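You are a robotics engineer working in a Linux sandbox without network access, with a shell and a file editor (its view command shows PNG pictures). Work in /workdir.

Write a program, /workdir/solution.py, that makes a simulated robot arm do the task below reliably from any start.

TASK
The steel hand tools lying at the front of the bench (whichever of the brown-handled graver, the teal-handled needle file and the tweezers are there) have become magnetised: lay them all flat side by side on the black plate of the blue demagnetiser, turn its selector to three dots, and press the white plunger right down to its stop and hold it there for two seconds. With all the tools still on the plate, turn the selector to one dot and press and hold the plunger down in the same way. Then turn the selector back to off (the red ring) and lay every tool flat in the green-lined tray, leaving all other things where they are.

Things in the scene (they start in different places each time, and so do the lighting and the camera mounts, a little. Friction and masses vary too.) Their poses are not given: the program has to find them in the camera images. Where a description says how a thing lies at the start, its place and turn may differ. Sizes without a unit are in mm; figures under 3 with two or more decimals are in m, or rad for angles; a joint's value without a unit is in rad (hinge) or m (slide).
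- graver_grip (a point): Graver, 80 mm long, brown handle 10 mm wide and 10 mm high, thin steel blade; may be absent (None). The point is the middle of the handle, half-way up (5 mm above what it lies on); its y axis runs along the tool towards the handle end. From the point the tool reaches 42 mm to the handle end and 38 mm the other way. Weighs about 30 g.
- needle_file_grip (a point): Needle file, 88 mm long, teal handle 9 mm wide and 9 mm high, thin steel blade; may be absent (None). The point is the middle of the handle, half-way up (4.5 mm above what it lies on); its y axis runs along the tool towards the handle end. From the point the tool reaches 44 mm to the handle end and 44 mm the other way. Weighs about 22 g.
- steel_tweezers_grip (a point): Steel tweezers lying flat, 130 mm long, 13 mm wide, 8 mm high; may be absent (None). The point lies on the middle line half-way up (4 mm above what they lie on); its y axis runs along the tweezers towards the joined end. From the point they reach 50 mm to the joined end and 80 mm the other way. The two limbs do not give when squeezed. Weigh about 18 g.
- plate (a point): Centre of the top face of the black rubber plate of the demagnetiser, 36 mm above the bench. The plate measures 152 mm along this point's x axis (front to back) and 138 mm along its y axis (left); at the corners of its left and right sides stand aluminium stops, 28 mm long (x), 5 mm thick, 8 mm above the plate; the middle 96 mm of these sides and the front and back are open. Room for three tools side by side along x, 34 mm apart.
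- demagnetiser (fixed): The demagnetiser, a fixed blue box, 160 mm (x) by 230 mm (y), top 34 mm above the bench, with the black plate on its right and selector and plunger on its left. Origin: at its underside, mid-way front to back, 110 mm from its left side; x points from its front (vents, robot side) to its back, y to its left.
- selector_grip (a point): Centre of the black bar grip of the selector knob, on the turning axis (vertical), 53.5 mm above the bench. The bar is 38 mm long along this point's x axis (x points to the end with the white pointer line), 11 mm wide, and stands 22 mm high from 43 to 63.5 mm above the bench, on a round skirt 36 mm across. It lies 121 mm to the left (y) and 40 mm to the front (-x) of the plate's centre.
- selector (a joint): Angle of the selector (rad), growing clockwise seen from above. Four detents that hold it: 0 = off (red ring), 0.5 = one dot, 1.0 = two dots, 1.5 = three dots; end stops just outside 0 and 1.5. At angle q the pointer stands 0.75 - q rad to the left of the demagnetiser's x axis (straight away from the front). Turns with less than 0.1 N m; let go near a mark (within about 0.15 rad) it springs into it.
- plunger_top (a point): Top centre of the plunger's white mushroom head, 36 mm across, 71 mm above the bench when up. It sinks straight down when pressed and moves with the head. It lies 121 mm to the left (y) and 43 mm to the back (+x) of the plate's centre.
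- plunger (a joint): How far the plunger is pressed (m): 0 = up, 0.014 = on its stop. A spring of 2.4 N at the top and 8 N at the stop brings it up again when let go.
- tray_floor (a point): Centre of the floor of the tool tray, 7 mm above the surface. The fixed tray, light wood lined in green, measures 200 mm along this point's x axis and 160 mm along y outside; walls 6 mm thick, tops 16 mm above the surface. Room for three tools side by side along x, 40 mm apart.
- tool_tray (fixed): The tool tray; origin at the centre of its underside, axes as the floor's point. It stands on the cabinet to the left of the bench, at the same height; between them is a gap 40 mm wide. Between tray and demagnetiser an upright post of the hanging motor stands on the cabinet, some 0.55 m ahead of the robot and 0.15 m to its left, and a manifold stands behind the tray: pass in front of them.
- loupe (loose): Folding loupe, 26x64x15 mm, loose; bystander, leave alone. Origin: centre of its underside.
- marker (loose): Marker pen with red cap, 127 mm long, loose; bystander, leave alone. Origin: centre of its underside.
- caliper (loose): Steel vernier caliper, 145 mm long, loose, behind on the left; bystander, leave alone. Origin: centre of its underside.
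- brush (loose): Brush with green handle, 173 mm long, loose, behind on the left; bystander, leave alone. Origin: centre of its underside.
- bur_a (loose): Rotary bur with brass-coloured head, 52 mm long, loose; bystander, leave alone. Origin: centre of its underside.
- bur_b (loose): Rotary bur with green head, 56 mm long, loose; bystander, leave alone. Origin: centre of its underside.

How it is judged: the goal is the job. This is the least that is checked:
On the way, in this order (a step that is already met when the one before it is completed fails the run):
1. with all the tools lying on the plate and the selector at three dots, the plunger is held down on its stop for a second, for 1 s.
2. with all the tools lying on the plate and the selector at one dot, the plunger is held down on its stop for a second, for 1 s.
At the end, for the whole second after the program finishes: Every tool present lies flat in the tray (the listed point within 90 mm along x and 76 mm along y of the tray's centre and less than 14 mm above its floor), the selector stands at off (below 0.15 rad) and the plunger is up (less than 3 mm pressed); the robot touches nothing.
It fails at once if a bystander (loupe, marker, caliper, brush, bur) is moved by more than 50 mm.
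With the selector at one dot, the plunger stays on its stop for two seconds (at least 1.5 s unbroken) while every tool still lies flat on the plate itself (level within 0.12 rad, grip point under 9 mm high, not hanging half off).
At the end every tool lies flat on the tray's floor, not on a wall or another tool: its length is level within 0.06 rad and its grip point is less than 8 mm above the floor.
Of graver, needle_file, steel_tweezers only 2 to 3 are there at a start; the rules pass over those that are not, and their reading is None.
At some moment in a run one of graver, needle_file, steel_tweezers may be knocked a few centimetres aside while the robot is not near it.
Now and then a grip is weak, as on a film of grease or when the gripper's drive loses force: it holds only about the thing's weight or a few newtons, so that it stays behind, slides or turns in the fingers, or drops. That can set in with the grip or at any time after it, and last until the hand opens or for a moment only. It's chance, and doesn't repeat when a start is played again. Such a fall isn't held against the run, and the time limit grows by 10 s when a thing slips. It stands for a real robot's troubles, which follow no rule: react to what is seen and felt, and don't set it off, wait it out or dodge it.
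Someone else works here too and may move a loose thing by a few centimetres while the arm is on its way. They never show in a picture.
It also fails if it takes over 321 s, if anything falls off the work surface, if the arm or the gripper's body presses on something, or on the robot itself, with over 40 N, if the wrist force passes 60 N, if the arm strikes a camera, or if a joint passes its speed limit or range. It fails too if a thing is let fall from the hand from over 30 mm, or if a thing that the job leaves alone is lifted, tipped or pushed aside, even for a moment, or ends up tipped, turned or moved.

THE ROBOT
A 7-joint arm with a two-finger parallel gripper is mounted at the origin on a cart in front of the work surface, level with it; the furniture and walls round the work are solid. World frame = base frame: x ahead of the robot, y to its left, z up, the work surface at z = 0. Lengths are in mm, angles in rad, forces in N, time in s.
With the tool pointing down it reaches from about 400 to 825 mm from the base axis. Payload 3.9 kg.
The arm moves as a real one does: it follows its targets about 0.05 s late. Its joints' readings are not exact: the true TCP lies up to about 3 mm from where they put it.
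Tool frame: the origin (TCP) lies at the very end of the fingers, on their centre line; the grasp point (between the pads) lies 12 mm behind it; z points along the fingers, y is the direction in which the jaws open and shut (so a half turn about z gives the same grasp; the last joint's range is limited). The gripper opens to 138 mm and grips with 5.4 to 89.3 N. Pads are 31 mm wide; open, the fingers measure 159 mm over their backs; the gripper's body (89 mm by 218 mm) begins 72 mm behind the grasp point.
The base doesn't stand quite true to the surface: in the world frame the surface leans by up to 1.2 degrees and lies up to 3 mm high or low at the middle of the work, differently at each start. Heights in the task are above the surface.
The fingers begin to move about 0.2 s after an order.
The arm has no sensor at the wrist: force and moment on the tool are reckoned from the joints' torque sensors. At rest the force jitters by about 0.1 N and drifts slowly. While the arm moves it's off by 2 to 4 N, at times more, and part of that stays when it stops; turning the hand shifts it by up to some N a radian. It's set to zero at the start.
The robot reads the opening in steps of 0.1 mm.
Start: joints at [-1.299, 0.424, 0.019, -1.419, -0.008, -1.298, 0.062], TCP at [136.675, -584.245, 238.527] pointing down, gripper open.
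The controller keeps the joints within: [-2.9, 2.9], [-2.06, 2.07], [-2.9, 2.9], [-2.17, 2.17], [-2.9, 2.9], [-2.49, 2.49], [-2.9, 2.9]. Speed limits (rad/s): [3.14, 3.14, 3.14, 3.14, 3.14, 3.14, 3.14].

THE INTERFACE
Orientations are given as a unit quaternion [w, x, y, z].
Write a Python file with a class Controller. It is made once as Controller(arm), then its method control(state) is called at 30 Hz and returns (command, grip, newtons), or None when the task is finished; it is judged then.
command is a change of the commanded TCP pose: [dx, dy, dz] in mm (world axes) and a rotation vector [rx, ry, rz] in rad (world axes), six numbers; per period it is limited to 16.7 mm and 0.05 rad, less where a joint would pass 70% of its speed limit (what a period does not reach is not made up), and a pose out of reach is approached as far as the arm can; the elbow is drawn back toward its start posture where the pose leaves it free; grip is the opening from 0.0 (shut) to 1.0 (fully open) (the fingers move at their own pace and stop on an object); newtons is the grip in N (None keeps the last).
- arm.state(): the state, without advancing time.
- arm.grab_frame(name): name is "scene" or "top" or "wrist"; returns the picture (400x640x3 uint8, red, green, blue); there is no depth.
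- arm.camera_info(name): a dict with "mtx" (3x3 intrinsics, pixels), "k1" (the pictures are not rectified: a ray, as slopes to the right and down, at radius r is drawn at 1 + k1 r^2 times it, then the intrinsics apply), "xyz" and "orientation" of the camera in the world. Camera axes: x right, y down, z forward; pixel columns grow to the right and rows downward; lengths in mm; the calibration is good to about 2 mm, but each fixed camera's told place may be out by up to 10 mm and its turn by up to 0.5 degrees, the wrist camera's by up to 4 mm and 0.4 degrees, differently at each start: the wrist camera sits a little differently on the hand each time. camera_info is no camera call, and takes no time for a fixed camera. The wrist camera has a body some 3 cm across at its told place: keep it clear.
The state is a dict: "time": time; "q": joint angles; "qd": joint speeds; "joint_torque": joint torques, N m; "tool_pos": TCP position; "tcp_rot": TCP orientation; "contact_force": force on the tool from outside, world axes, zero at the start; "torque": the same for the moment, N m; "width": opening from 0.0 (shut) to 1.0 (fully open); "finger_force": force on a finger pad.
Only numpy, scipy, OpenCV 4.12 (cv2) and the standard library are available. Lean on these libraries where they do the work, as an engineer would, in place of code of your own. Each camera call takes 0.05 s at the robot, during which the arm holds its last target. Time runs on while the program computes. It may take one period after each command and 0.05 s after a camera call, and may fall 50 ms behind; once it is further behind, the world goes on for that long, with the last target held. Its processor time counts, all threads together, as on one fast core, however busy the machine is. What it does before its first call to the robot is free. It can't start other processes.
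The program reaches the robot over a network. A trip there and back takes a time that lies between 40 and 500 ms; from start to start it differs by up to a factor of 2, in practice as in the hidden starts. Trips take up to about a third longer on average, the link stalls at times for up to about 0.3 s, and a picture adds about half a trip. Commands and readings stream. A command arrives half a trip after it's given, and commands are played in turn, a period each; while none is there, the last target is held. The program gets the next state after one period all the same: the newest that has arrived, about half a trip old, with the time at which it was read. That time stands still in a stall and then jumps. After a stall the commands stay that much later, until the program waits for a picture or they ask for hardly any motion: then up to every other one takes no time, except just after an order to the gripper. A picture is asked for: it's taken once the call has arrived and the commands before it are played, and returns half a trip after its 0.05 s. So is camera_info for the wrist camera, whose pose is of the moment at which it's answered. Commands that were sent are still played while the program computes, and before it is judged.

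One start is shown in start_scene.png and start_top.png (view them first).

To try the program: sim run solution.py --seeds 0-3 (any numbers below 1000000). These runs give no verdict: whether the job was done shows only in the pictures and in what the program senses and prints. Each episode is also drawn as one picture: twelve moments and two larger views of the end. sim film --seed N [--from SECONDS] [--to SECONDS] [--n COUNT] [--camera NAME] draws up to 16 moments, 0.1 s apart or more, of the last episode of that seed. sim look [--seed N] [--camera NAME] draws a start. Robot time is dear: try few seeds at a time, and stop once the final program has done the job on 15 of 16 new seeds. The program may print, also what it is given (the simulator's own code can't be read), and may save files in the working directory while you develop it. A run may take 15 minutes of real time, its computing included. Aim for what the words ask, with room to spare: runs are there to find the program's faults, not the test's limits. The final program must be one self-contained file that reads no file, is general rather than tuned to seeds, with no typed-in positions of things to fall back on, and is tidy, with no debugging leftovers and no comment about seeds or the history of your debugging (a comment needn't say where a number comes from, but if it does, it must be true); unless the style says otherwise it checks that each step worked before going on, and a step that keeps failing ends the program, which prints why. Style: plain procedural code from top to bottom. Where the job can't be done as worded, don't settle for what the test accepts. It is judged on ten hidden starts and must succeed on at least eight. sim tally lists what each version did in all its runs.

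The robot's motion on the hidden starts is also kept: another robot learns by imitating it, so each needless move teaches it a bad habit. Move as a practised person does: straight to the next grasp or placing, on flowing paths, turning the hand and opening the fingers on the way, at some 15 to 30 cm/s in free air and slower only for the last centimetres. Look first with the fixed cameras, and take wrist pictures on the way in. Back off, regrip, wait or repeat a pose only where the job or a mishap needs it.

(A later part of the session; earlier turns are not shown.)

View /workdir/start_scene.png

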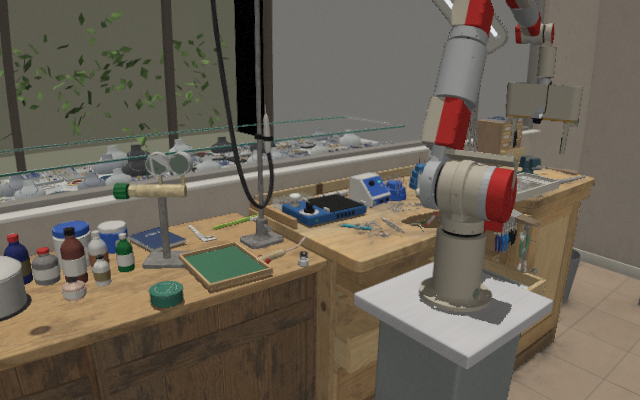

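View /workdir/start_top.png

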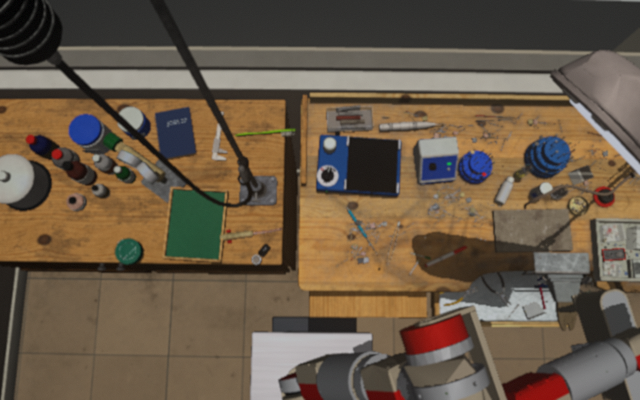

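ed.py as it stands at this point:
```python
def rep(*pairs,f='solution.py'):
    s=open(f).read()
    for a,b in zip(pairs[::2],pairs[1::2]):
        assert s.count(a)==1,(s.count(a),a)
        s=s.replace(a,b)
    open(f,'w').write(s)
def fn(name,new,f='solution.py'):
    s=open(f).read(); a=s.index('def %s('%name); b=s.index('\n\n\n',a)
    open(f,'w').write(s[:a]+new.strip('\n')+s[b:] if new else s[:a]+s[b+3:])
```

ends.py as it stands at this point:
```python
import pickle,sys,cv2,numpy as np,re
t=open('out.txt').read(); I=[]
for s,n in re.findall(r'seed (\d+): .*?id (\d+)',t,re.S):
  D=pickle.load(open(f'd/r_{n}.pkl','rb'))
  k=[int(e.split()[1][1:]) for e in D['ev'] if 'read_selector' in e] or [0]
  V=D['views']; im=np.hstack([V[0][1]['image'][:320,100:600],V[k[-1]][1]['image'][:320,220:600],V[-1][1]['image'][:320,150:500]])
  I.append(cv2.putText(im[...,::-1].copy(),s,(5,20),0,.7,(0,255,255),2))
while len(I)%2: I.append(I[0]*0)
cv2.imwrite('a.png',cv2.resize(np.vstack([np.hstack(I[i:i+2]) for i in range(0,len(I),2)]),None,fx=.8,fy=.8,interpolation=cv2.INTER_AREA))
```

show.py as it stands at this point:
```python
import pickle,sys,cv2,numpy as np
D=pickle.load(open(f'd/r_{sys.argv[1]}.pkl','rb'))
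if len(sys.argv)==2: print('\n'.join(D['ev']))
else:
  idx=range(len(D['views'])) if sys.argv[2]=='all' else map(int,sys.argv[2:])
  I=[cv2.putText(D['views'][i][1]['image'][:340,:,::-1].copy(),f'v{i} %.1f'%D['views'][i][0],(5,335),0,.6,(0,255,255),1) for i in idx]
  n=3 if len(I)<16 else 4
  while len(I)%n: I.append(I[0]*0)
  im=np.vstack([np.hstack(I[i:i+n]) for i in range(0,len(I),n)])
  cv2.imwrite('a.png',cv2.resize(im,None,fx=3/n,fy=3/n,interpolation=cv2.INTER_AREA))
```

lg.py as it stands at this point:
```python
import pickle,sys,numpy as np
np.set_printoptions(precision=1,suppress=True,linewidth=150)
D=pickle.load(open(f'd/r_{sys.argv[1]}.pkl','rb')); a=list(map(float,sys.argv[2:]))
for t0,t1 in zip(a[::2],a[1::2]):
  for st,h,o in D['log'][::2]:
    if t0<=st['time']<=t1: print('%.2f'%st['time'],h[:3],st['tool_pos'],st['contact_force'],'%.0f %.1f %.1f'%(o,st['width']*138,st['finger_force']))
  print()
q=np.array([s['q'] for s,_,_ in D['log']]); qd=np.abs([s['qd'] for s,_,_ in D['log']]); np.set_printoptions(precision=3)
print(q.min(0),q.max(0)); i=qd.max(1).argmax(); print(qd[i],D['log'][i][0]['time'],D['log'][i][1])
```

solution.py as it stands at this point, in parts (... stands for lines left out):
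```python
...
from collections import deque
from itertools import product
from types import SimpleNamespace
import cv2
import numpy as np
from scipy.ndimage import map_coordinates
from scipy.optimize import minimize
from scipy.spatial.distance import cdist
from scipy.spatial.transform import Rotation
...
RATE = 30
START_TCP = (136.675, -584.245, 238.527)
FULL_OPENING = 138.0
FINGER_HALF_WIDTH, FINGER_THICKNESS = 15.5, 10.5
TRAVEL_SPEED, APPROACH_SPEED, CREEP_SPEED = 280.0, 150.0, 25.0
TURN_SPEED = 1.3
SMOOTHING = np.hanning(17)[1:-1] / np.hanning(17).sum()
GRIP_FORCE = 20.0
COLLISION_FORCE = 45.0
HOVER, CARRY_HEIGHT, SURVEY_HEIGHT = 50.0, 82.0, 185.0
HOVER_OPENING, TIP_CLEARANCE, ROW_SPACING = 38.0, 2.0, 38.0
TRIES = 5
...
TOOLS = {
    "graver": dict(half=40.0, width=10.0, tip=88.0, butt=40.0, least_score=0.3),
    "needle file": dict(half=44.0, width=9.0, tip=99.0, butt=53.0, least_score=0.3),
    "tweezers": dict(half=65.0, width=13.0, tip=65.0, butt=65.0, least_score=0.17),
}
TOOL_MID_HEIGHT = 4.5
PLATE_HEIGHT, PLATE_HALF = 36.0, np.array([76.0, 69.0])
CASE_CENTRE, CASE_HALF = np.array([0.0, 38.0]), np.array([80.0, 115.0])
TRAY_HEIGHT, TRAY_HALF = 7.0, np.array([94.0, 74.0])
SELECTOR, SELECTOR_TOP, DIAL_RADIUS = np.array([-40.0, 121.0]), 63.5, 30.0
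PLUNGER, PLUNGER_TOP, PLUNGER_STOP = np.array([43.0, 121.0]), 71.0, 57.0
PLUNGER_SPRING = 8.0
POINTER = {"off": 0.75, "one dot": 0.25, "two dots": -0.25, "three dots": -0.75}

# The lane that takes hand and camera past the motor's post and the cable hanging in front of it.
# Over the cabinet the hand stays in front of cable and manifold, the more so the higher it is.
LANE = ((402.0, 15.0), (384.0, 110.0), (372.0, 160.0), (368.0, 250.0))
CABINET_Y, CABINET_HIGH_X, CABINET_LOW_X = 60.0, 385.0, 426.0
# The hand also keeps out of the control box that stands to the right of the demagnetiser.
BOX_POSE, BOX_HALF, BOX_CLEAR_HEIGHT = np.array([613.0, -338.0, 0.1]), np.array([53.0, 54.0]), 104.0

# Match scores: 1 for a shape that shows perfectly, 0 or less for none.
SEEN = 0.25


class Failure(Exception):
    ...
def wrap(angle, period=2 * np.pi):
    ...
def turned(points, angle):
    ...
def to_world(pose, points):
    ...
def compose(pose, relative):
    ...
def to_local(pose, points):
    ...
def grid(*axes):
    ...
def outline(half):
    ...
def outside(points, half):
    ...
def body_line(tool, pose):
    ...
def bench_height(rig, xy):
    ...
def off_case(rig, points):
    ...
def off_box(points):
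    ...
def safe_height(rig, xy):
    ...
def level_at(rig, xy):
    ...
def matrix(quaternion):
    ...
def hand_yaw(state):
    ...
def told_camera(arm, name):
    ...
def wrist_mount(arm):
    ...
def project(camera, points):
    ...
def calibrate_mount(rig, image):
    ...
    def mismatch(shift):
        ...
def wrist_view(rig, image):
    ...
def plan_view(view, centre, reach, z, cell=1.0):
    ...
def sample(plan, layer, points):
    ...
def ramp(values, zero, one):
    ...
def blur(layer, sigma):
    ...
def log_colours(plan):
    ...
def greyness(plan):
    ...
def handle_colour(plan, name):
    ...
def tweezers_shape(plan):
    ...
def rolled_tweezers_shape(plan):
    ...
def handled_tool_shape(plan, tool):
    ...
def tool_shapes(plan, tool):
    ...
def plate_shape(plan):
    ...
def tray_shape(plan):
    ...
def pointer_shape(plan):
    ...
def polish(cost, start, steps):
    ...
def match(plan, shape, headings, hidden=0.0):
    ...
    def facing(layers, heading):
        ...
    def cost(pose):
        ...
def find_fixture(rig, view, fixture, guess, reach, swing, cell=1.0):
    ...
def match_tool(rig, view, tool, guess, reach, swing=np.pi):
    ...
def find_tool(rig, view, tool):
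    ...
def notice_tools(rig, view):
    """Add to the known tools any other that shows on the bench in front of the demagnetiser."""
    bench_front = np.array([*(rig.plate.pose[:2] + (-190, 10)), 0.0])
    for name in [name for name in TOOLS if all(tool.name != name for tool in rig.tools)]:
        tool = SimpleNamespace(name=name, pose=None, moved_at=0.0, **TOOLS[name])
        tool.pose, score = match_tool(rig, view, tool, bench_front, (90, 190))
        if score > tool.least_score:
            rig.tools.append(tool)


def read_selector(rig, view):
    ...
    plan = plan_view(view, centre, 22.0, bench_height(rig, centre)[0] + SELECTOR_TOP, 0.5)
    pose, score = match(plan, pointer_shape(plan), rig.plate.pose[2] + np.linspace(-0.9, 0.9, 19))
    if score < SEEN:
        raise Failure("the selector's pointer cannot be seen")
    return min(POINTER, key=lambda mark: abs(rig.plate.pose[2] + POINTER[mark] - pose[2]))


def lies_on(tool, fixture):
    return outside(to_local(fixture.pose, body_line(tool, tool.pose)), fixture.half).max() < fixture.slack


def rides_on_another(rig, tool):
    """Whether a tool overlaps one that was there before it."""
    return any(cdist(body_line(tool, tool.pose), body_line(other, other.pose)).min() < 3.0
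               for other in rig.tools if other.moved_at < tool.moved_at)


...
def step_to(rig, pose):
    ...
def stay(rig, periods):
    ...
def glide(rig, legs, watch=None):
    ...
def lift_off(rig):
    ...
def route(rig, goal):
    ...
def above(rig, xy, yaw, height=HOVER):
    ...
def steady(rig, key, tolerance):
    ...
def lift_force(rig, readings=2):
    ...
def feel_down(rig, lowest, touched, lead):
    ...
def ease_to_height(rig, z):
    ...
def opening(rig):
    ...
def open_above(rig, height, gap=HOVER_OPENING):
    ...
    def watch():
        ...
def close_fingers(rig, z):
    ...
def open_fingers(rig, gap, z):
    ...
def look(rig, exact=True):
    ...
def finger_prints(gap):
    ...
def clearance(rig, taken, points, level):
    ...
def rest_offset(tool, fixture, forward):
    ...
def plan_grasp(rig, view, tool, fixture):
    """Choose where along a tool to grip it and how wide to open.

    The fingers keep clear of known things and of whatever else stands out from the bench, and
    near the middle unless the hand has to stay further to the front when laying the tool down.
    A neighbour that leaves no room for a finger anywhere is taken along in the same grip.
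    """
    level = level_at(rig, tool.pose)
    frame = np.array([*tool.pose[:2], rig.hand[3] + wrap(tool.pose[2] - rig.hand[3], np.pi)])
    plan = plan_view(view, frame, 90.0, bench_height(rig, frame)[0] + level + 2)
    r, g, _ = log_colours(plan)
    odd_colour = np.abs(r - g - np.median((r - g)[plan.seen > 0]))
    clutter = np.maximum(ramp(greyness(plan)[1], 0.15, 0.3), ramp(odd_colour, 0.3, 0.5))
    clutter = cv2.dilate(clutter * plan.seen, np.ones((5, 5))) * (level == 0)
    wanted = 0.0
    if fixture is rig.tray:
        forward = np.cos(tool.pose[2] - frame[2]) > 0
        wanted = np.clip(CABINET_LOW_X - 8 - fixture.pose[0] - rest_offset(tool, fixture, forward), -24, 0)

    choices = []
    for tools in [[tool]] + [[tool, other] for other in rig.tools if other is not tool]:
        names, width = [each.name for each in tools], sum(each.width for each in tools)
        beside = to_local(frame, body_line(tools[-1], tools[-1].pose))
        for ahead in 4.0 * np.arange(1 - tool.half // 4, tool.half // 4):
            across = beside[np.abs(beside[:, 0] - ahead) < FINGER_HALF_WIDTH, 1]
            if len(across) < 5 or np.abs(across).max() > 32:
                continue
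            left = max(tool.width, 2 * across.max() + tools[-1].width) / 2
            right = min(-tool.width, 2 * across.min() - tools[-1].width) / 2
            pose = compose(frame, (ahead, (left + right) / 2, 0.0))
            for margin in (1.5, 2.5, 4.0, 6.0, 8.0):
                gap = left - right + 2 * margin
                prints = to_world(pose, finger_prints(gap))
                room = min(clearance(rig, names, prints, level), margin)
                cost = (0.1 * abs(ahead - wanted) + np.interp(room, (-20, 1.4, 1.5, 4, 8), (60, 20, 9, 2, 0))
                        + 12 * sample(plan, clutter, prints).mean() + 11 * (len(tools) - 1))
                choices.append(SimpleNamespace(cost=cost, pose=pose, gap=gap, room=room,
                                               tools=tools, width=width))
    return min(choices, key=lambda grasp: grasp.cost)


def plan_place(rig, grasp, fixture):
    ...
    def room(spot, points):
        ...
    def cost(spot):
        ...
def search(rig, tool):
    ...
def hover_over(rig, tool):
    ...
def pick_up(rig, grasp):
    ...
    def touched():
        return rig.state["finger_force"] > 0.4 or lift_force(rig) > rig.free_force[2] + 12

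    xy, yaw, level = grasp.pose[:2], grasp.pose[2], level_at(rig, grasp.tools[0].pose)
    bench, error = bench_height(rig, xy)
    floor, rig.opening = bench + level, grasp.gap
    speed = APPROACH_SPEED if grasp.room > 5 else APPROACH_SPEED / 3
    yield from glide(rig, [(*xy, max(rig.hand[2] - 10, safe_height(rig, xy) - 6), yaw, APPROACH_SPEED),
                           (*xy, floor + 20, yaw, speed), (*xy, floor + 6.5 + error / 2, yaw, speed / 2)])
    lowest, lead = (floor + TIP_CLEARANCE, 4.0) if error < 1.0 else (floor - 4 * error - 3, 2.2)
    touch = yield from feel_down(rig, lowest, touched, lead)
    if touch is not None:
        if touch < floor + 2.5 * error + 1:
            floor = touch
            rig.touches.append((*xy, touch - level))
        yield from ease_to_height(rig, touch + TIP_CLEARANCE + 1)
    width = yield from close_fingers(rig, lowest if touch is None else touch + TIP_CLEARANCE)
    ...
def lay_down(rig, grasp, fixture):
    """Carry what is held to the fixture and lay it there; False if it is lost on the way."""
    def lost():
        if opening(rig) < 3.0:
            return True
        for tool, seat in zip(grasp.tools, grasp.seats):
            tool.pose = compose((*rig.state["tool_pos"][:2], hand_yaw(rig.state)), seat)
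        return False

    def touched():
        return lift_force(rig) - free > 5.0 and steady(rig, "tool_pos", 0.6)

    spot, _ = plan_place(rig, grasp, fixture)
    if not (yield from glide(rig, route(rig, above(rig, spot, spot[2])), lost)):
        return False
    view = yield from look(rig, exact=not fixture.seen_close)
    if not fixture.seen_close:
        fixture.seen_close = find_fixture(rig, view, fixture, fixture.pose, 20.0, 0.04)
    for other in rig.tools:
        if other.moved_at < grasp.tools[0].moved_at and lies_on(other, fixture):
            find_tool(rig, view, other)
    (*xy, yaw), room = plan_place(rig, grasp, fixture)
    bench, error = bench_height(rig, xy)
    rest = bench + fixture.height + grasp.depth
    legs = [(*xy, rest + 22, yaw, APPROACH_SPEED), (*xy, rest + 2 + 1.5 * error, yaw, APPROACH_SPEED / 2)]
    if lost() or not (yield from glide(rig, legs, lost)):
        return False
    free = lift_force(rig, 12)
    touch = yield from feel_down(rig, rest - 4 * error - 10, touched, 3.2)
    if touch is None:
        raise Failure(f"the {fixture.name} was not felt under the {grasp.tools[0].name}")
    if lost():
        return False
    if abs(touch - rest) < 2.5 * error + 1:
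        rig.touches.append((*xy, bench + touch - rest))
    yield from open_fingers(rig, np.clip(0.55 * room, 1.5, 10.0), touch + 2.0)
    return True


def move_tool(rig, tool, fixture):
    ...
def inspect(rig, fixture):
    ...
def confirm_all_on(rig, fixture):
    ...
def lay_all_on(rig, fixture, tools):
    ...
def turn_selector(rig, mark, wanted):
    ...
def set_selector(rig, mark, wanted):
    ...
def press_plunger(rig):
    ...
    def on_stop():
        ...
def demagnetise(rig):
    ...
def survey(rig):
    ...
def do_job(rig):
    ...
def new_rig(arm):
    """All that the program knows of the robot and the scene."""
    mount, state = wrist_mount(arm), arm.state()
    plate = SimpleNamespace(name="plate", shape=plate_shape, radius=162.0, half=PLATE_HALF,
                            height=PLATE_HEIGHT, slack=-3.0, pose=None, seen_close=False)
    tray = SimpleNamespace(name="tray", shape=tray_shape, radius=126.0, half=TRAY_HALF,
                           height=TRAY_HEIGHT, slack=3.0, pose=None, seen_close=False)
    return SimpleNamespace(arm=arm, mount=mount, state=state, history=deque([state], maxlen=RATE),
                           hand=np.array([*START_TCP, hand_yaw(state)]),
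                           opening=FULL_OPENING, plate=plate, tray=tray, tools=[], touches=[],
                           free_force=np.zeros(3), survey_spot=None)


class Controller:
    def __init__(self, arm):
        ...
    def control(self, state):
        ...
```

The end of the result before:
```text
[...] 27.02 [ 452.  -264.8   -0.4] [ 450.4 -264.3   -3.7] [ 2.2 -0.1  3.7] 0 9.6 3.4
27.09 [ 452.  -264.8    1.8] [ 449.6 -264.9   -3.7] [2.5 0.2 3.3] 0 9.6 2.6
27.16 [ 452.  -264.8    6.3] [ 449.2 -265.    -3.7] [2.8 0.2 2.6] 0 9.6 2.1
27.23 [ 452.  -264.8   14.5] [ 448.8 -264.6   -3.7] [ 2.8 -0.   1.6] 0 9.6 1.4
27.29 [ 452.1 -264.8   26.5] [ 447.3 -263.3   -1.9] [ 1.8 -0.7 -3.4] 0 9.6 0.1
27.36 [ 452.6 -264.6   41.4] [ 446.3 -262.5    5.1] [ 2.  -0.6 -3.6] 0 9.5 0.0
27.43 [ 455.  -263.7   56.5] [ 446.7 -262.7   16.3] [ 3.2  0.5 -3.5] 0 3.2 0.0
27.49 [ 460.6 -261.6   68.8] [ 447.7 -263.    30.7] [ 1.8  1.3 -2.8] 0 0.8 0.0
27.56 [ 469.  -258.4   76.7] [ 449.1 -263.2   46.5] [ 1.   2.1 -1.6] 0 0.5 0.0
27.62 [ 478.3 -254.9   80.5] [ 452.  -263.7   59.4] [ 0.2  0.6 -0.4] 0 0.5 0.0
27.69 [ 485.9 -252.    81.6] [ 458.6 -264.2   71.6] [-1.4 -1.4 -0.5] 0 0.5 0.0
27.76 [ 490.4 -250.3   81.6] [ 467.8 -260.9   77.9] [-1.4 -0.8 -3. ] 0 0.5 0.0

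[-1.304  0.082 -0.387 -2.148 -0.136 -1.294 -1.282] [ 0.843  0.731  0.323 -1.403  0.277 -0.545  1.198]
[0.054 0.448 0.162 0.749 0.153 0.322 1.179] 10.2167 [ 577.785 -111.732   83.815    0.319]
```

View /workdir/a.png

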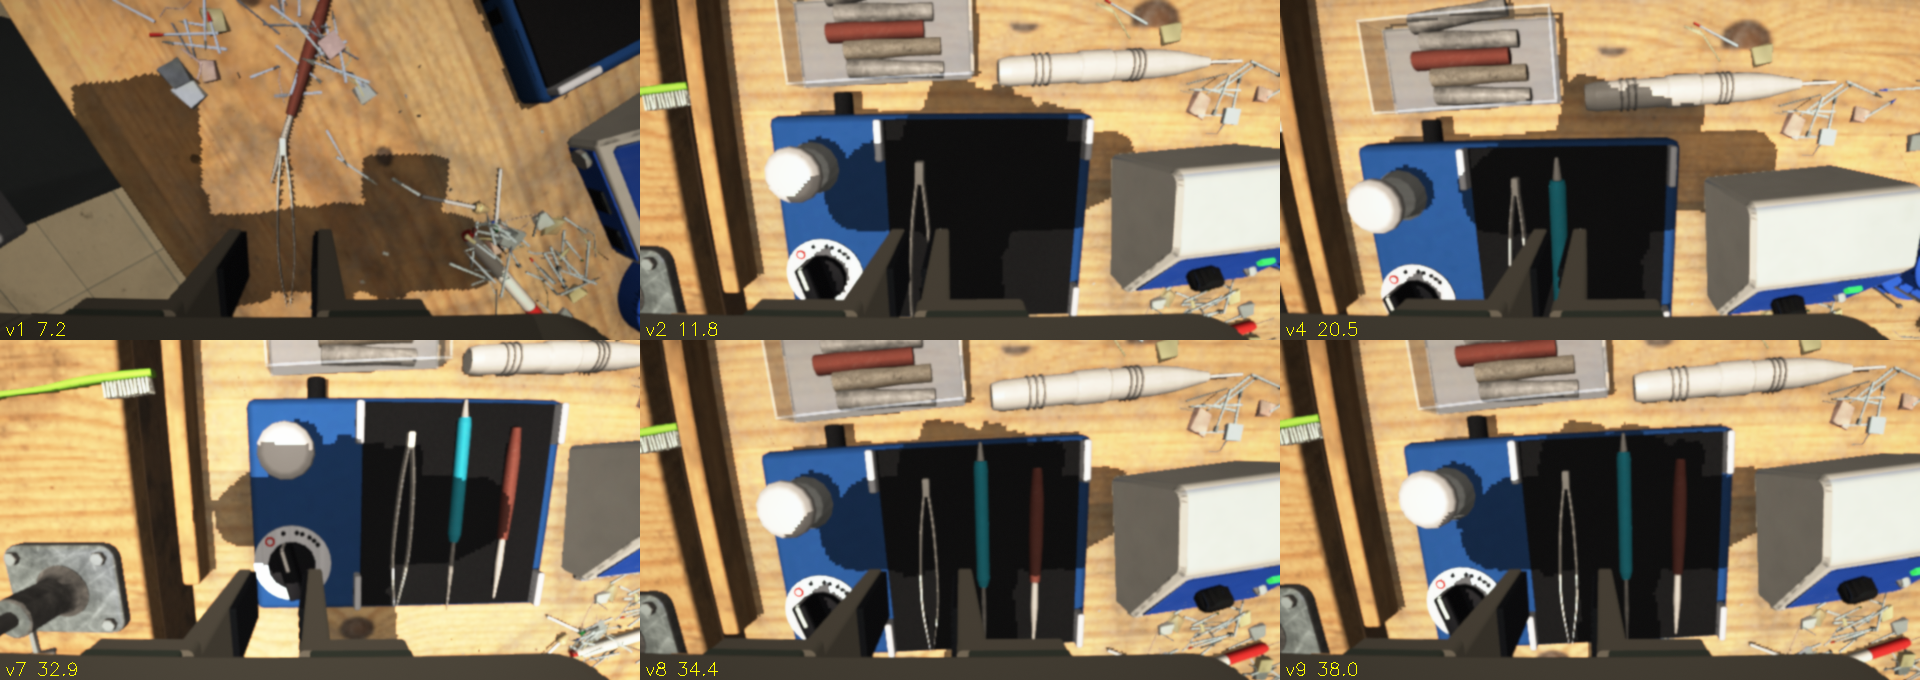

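```bash
cd /workdir; python3 - <<'E'
from ed import rep,fn
fn('lies_on','''
def lies_on(tool, fixture):
    beyond = outside(to_local(fixture.pose, body_line(tool, tool.pose)), fixture.half)
    return beyond.max() < 4.0 and np.median(beyond) < -fixture.margin
''')
rep('slack=-3.0','margin=4.0','slack=3.0','margin=0.0',
'''                cost = (0.1 * abs(ahead - wanted) + np.interp(room, (-20, 1.4, 1.5, 4, 8), (60, 20, 9, 2, 0))
                        + 12 * sample(plan, clutter, prints).mean() + 11 * (len(tools) - 1))
''','''                cost = (0.1 * abs(ahead - wanted) + 0.3 * max(abs(ahead) - 24, 0)
                        + np.interp(room, (-20, 1.4, 1.5, 4, 6, 8), (60, 20, 9, 2.5, 0.8, 0))
                        + np.interp(sample(plan, clutter, prints).mean(), (0, 0.06, 1), (0, 3.2, 6))
                        + 11 * (len(tools) - 1))
''','''touch + TIP_CLEARANCE + 1)
''','''touch + 5.0)
        yield from stay(rig, 2)
''')
E
cat > drop.py <<'E'

_SPOT={234702:(520,-95),264173:(370,205),253531:(440,-25),254820:(365,-999)}
def demagnetise(rig):
    yield from confirm_all_on(rig,rig.plate); rig.armed=True
    rig.spot=_SPOT[int(rig.arm.camera_info('top')['xyz'][0]*1000)]
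    if rig.spot[1]==-999:   # set the right-hand tool down in the gap beside the box
        t=rig.tools[-1]; old=t.pose; v=yield from hover_over(rig,t); g=plan_grasp(rig,v,t,rig.plate); yield from pick_up(rig,g)
        yield from glide(rig,[(*rig.hand[:2],104,0,150),(590,-269,104,0,150),(590,-269,60,0,80)]); yield from stay(rig,10)
        yield from glide(rig,[(590,-269,22,0,50)]); yield from open_fingers(rig,2,22); yield from glide(rig,[(590,-269,104,0,60)]); t.pose=old
_C2=Controller
class Controller(_C2):
    n=0
    def control(s,st):
        r=_C2.control(s,st); rig=s.rig
        if r and getattr(rig,'armed',0) and rig.opening==0 and rig.hand[2]>60 and rig.spot[1]>-900 and rig.hand[1]>rig.spot[1]-40: rig.armed=False; s.n=4
        if r and s.n: s.n-=1; return r[0],.15,r[2]
        return r
E
cat solution.py hooks.py drop.py > dev2.py; for s in 32 37 29 25; do sim run dev2.py --seeds $s; done | grep -v drawn | tee out.txt; python3 ends.py
```

```text
seed 32: ran (55.08 s, 2.4 s of it while the program computed)
  peaks (forces smoothed over 0.04 s; joint_speed as a share of its limit): {'wrist_N': 18.88, 'joint_speed': 0.5}; upsets: ['steel_tweezers knocked at 27.7 s']
  printed:
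    28.2 the needle file slipped from the fingers
    30.2 the needle file is not where it was
    53.7 done: tweezers, needle file
    id 234702
1 run
seed 37: ran (41.49 s, 3.57 s of it while the program computed)
  peaks (forces smoothed over 0.04 s; joint_speed as a share of its limit): {'wrist_N': 16.07, 'joint_speed': 0.37}
  printed:
    30.6 the needle file slipped from the fingers
    31.7 the needle file is not where it was
    40.0 stopped: the needle file cannot be found
    id 264173
1 run
seed 29: ran (30.31 s, 1.88 s of it while the program computed)
  peaks (forces smoothed over 0.04 s; joint_speed as a share of its limit): {'wrist_N': 61.08, 'joint_speed': 0.33}
  printed:
    27.8 the graver slipped from the fingers
    30.2 stopped: the hand ran into something
    id 253531
1 run
seed 25: ran (30.58 s, 1.46 s of it while the program computed)
  peaks (forces smoothed over 0.04 s; joint_speed as a share of its limit): {'wrist_N': 60.37, 'joint_speed': 0.38}
  printed:
    30.5 stopped: the hand ran into something
    id 254820
1 run
```

```bash
cd /workdir; python3 show.py 234702 | awk '$1>26 && $1<40'; python3 show.py 253531 | tail -5; python3 lg.py 253531 29.7 30.3; python3 show.py 254820 | tail -8; python3 lg.py 254820 30 30.6; python3 - <<'E'
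import pickle,cv2,numpy as np
I=[]
for n,k in ((234702,(7,8,9)),(264173,(7,8,9)),(253531,(-1,)),(254820,(-2,-1))):
  V=pickle.load(open(f'd/r_{n}.pkl','rb'))['views']; I+=[V[i][1]['image'][:330,:,::-1] for i in k]
cv2.imwrite('a.png',np.vstack([np.hstack(I[i:i+3]) for i in (0,3,6)]))
E
sim film --seed 37 --from 29.9 --to 30.8 --n 9 --camera scene
```

View /workdir/a.png

```text
26.2 v6 close_fingers 9.0 [-0.01  0.03 -0.3 ] 19.980810284614563
26.2 v6 plan_place [417.66 325.57   0.04] 39.98626253815961
28.2 v6 the needle file slipped from the fingers
30.2 v7 look [496.89 -60.54  82.    -0.03] [-0.17  1.04 -0.09]
30.2 v7 match_tool needle file [472.84 -86.32   2.94] -0.16 d [-24.05 -25.78]
30.2 v7 match_tool needle file [ 386.74 -136.05    5.48] 0.11 d [-110.15  -75.51]
30.2 v7 the needle file is not where it was
31.7 v8 look [451.89 -60.54 130.47   0.  ] [-0.54  1.25  0.07]
31.7 v8 match_tool needle file [431.52 -84.97   0.26] 0.85 d [-65.37 -24.43]
33.3 v9 look [431.52 -84.97  50.44   0.26] [ 0.19 -0.05  0.12]
33.3 v9 match_tool needle file [430.59 -84.64   0.26] 0.87 d [-0.93  0.33]
33.3 v9 plan_grasp [-24.  -0.] 25.000000000000025 1 2.4
34.5 v9 feel_down None low 2.5 ff 0.0 F 0.3 [453.79 -78.52   2.48   0.26] [0.48 0.55]
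35.0 v9 close_fingers 9.0 [0.13 0.12 0.07] 19.99323159456253
35.0 v9 plan_place [426.66 325.92   0.04] 39.986262538159586
37.9 v10 look [385.   325.92  57.16   0.04] [ 0.22 -0.35 -0.02]
37.9 v10 find_fixture tray True [434.53 342.77   0.03]
37.9 v10 plan_place [426.5  323.55   0.03] 39.9862625381596
39.6 v10 feel_down 8.4 low -13.4 ff 20.0 F 17.0 [426.5  323.55   5.26   0.03] [0.17 3.16]
29.2 v7 look [406.99  19.57  50.03   0.  ] [ 0.55 -0.76  0.13]
29.2 v7 match_tool graver [424.49   3.53  -0.03] 0.81 d [ 17.49 -16.05]
29.2 v7 match_tool graver [424.56   3.53  -0.03] 0.81 d [ 17.56 -16.04]
29.2 v7 plan_grasp [0. 0.] 26.0 1 0.0
30.2 v7 stopped: the hand ran into something
29.72 [418.6   9.   40.1] [406.   17.9  46.6] [-8.   2.7 -1.2] 26 30.4 0.0
29.78 [421.8   6.   33.8] [405.2  15.7  43.4] [-11.2   3.3   0.4] 26 27.1 0.0
29.85 [423.7   4.3  26.8] [411.4  12.9  39.3] [-7.4  3.   1.2] 26 26.3 0.0
29.92 [424.4   3.6  20.1] [419.6   8.9  34.5] [-6.6  3.1 -0.6] 26 26.0 0.0
29.98 [424.6   3.5  14.5] [422.8   4.   28.4] [-5.9  3.6  1.8] 26 26.0 0.0
30.05 [424.6   3.5  10.7] [423.6  -1.1  22. ] [-8.2 -0.4 -0.1] 26 26.0 0.0
30.12 [424.6   3.5   8.5] [425.3  -0.2  16.8] [-6.9  1.2  0.5] 26 26.0 0.0
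30.18 [424.6   3.5   7.5] [425.6  -0.3  15.6] [-15.4   2.2  44. ] 26 26.0 21.4

[-1.304  0.076 -0.198 -2.153 -0.073 -1.294 -1.073] [ 0.443  0.667  0.322 -1.428  0.13  -0.556  0.38 ]
[0.016 0.015 0.009 0.04  0.082 0.15  1.043] 30.15 [424.556   3.53    7.906  -0.026]
26.6 v6 look [ 604.35 -197.75   84.41    0.06] [ 0.12  2.03 -0.27]
26.6 v6 match_tool graver [ 603.53 -197.58    0.05] 0.98 d [-0.82  0.17]
26.6 v6 match_tool tweezers [ 617.69 -156.44    0.02] 0.57 d [0.59 0.94]
26.6 v6 match_tool tweezers [ 617.69 -156.4     0.01] 0.57 d [0.58 0.97]
26.6 v6 plan_grasp [0. 0.] 26.00000000000002 1 0.0
28.3 v6 feel_down None low 36.4 ff 0.0 F 2.7 [ 603.53 -197.58   36.43    0.05] [-1.57  0.48]
28.8 v6 close_fingers 9.5 [0.1  0.21 0.04] 19.999214708805084
30.5 v6 stopped: the hand ran into something
30.00 [ 590.2 -267.9   95.5] [ 589.6 -262.8  107.2] [-2.2 -1.6  0.7] 0 9.5 20.0
30.07 [ 590.  -268.8   90.7] [ 587.7 -269.1  104.7] [-1.1 -0.8  3.2] 0 9.5 20.0
30.13 [ 590.  -269.    85.5] [ 587.4 -270.9  100.7] [-3.5  0.   2. ] 0 9.5 20.0
30.18 [ 590.  -269.    80.1] [ 589.  -271.4   97.5] [-1.5  0.9  1.5] 0 9.5 20.0
30.27 [ 590.  -269.    74.8] [ 592.2 -272.8   92.6] [-0.9  0.3  2. ] 0 9.5 20.0
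30.33 [ 590.  -269.    69.9] [ 593.9 -273.    88.2] [-1.1  0.7 16. ] 0 9.5 26.7
30.40 [ 590.  -269.    65.7] [ 594.  -273.2   87.4] [-7.9  5.  35.3] 0 9.5 36.5
30.47 [ 590. -269.   64.] [ 594.2 -273.3   86.7] [-10.6   8.6  51.6] 0 9.5 45.0

[-1.304  0.083 -0.137 -2.078 -0.183 -1.294 -0.372] [ 0.016  0.671  0.319 -1.428  0.099 -0.588  1.196]
[0.159 0.346 0.256 0.08  0.015 0.282 1.189] 5.2083 [ 450.275 -160.924  113.123   -0.737]
picture: /workdir/pics/part_0_37.png
```

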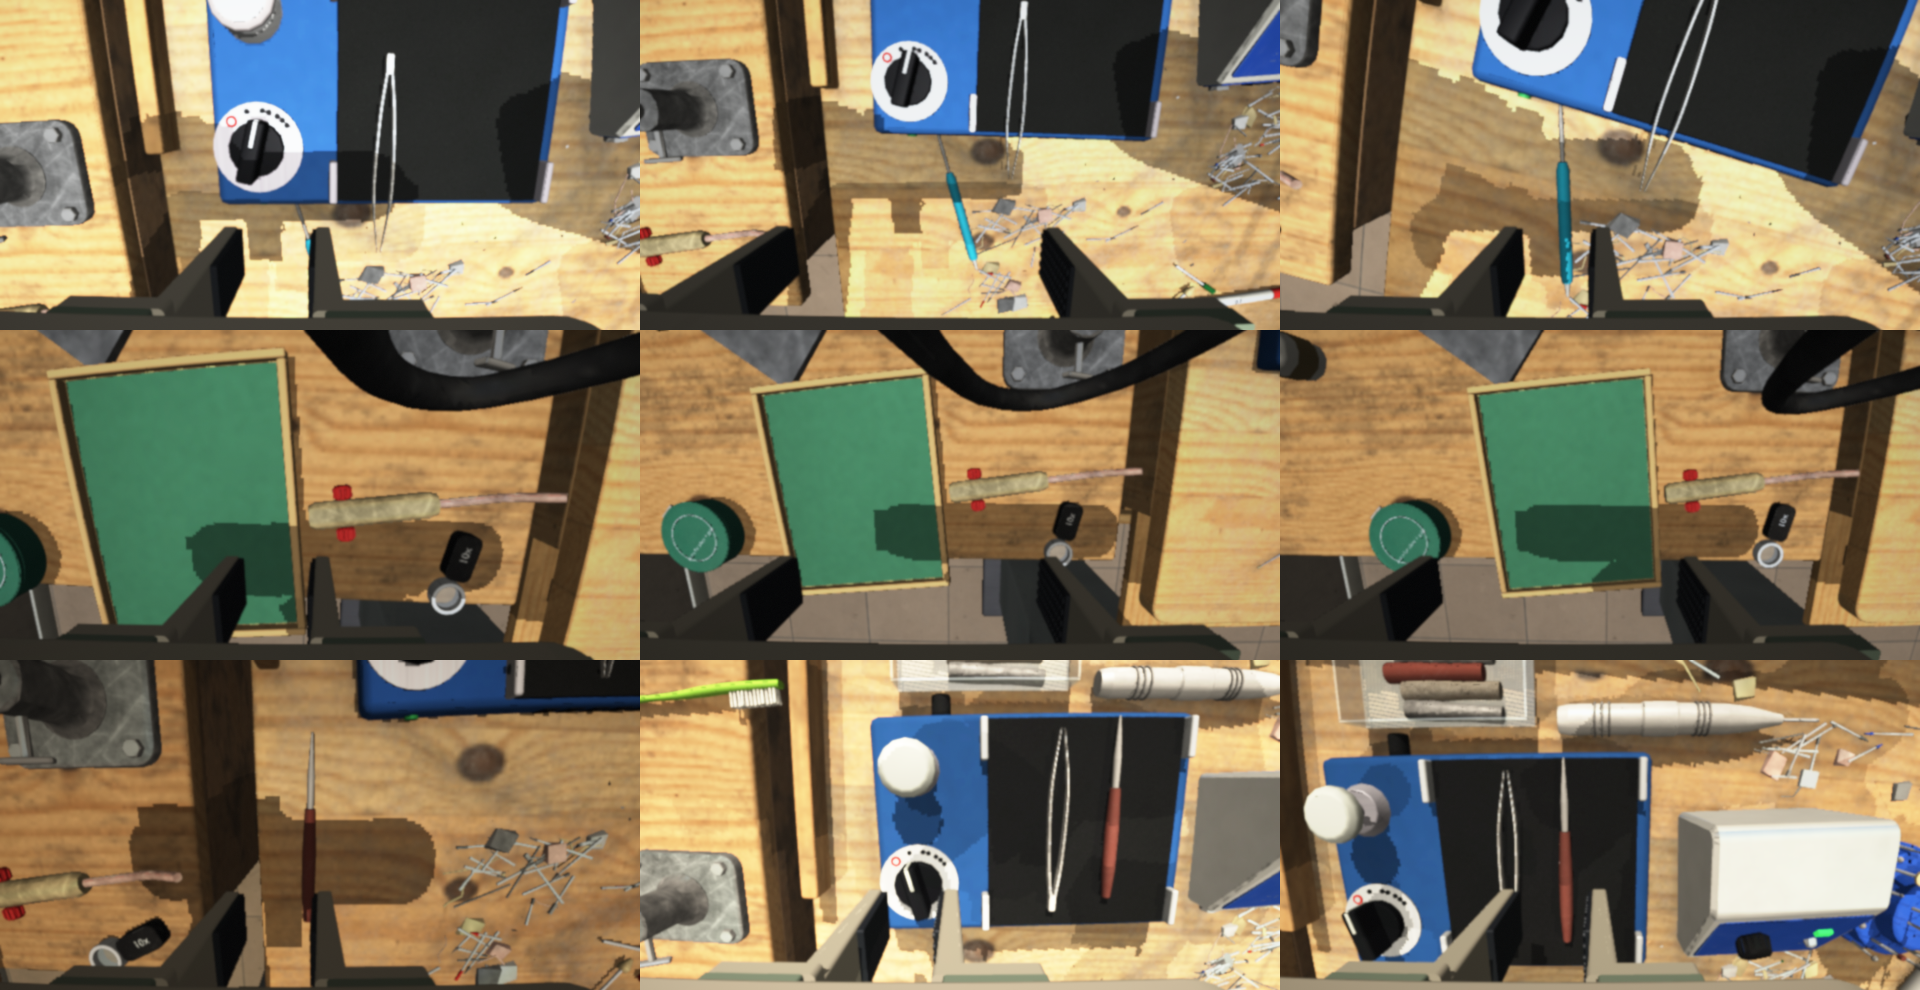

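```bash
cd /workdir; python3 - <<'E'
from ed import rep,fn
fn('pick_up','''
def reach_down(rig, grasp):
    """Lower the open fingers round a tool; return the ground's height and the height to grip at.

    Where the ground's height is not yet known well, the fingertips feel for it. In a tight place,
    or one that a mishap has put the tool in, they feel their way for the whole descent.
    """
    def touched():
        return rig.state["finger_force"] > 0.4 or lift_force(rig) > rig.free_force[2] + 12

    tool, xy, yaw = grasp.tools[0], grasp.pose[:2], grasp.pose[2]
    level = level_at(rig, tool.pose)
    bench, error = bench_height(rig, xy)
    floor, rig.opening = bench + level, grasp.gap
    astray = level == 0 and (tool.moved_at > 0 or xy[1] > BENCH_RIM_Y or off_box(xy) < 35)
    legs = [(*xy, max(rig.hand[2] - 12, safe_height(rig, xy) - 6), yaw, APPROACH_SPEED)]
    if grasp.room > 3 and not astray and not tool.failed_grasps:
        legs += [(*xy, floor + 20, yaw, APPROACH_SPEED),
                 (*xy, floor + 6.5 + error / 2, yaw, APPROACH_SPEED / 2)]
    yield from glide(rig, legs)
    if error < 1.0:
        touch = yield from feel_down(rig, floor + TIP_CLEARANCE, touched, 4.0)
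    else:
        touch = yield from feel_down(rig, floor - 4 * error - 3, touched, 2.2 if len(legs) > 1 else 3.5)
    if touch is None:
        return floor, rig.hand[2]
    if touch < floor + 2.5 * error + 1:
        floor = touch
        rig.touches.append((*xy, touch - level))
    yield from ease_to_height(rig, touch + 5.0)
    yield from stay(rig, 2)
    return floor, touch + TIP_CLEARANCE


def pick_up(rig, grasp):
    """Go down and close the fingers; say whether they hold what they should."""
    floor, z = yield from reach_down(rig, grasp)
    width = yield from close_fingers(rig, z)
    if not -6 < width - grasp.width < 4:
        print(f"missed the {grasp.tools[0].name}: the fingers stopped at {width:.1f} mm")
        yield from open_fingers(rig, 3.0, z)
        grasp.tools[0].failed_grasps.append(grasp)
        return False
    grasp.width, grasp.depth, grasp.seats = width, rig.state["tool_pos"][2] - floor, []
    for tool in grasp.tools:
        along, across = to_local(grasp.pose, tool.pose[:2])
        flip = 0.0 if np.cos(tool.pose[2] - grasp.pose[2]) > 0 else np.pi
        grasp.seats.append(np.array([along, np.sign(across) * max(width - tool.width, 0) / 2, flip]))
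        tool.moved_at, tool.failed_grasps = rig.state["time"], []
    return True
''')
rep('moved_at=0.0, **','moved_at=0.0, failed_grasps=[], **',
'''                        + 11 * (len(tools) - 1))
''','''                        + 11 * (len(tools) - 1)
                        + sum(6 * (gap > old.gap - 1) + 3 * (np.linalg.norm((pose - old.pose)[:2]) < 14)
                              for old in tool.failed_grasps))
''','''taken along in the same grip.
''','''taken along in the same grip.
    After a miss, a narrower grip at another point is preferred.
''',
'# The hand also keeps','# Left of this the fingers may meet the raised rim of the bench.\nBENCH_RIM_Y = -15.0\n# The hand also keeps',
"    rest = bench + fixture.height + grasp.depth\n","    rest = bench + fixture.height + grasp.depth\n",
"rest - 4 * error - 10","rest - grasp.depth - 4 * error - 8")
rep("""yield from glide(rig,[(*rig.hand[:2],104,0,150),(590,-269,104,0,150),(590,-269,60,0,80)]); yield from stay(rig,10)
        yield from glide(rig,[(590,-269,22,0,50)]); yield from open_fingers(rig,2,22); yield from glide(rig,[(590,-269,104,0,60)])""",
"""yield from glide(rig,[(*rig.hand[:2],104,0,150),(578,-268,104,0,150)]); yield from stay(rig,15)
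        yield from glide(rig,[(578,-268,12,0,30)]); yield from open_fingers(rig,2,12); yield from glide(rig,[(578,-268,104,0,40)])""",f='drop.py')
E
cat solution.py hooks.py drop.py > dev2.py; for s in 29 25; do sim run dev2.py --seeds $s; done | grep -v drawn | tee out.txt;  python3 show.py 253531 | awk '$1>27' | head -30; python3 show.py 254820 | awk '$1>29'| head -30
```

```text
seed 29: ran (44.81 s, 1.7 s of it while the program computed)
  peaks (forces smoothed over 0.04 s; joint_speed as a share of its limit): {'wrist_N': 28.48, 'joint_speed': 0.32}
  printed:
    27.7 the graver slipped from the fingers
    31.6 missed the graver: the fingers stopped at 0.5 mm
    35.4 missed the graver: the fingers stopped at 0.5 mm
    39.3 missed the graver: the fingers stopped at 0.5 mm
    43.1 missed the graver: the fingers stopped at 0.5 mm
    43.4 stopped: the graver could not be brought to the tray
    id 253531
1 run
seed 25: ran (35.69 s, 1.47 s of it while the program computed)
  peaks (forces smoothed over 0.04 s; joint_speed as a share of its limit): {'wrist_N': 57.65, 'joint_speed': 0.38}
  printed:
    34.3 stopped: the hand ran into something
    id 254820
1 run
27.7 v6 the graver slipped from the fingers
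29.0 v7 look [408.28  17.07  49.98   0.  ] [ 0.86 -0.41  0.19]
29.0 v7 match_tool graver [435.09   3.08  -0.  ] 0.87 d [ 26.81 -14.  ]
29.0 v7 match_tool graver [434.82   3.07   0.  ] 0.87 d [ 26.54 -14.  ]
29.0 v7 plan_grasp [0. 0.] 26.000000000000004 1 0.0
30.8 v7 feel_down 17.7 low 2.1 ff 0.8 F 1.3 [434.82   3.07  14.63   0.  ] [0.06 1.  ]
31.6 v7 close_fingers 0.5 [-1.18  1.15 -1.07] 0.0
31.6 v7 missed the graver: the fingers stopped at 0.5 mm
32.8 v8 look [434.82   3.07  50.06   0.  ] [ 0.04 -0.04  0.41]
32.8 v8 match_tool graver [435.77   3.07   0.  ] 0.91 d [ 0.94 -0.  ]
32.8 v8 plan_grasp [16. -0.] 22.0 1 2.4
34.6 v8 feel_down 15.6 low 2.2 ff 4.4 F 4.9 [419.77   3.07  12.12   0.  ] [0.16 1.  ]
35.4 v8 close_fingers 0.5 [-1.18 -0.25 -0.73] 0.0
35.4 v8 missed the graver: the fingers stopped at 0.5 mm
36.8 v9 look [435.77   3.07  50.05   0.  ] [ 0.07 -0.02  0.17]
36.8 v9 match_tool graver [435.37   3.07  -0.  ] 0.91 d [-0.4 -0. ]
36.8 v9 plan_grasp [-16.   0.] 18.000000000000004 1 4.1
38.5 v9 feel_down 19.2 low -7.1 ff 2.5 F 3.1 [451.37   3.07  16.3   -0.  ] [-0.05  1.  ]
39.3 v9 close_fingers 0.5 [-0.64  0.41 -1.2 ] 0.0
39.3 v9 missed the graver: the fingers stopped at 0.5 mm
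40.8 v10 look [435.37   3.07  50.05  -0.  ] [-0.08  0.15  0.51]
40.8 v10 match_tool graver [435.39   3.07  -0.  ] 0.92 d [ 0.02 -0.  ]
40.8 v10 plan_grasp [0. 0.] 15.000000000000004 1 9.4
42.3 v10 feel_down 17.4 low 2.1 ff 1.1 F 1.3 [435.39   3.07  14.3   -0.  ] [0.05 1.  ]
43.1 v10 close_fingers 0.5 [-1.2   0.64 -1.18] 0.0
43.1 v10 missed the graver: the fingers stopped at 0.5 mm
43.4 v10 stopped: the graver could not be brought to the tray
29.3 v6 close_fingers 9.5 [-0.2  -0.54 -0.  ] 19.99301254749298
34.3 v6 stopped: the hand ran into something
```

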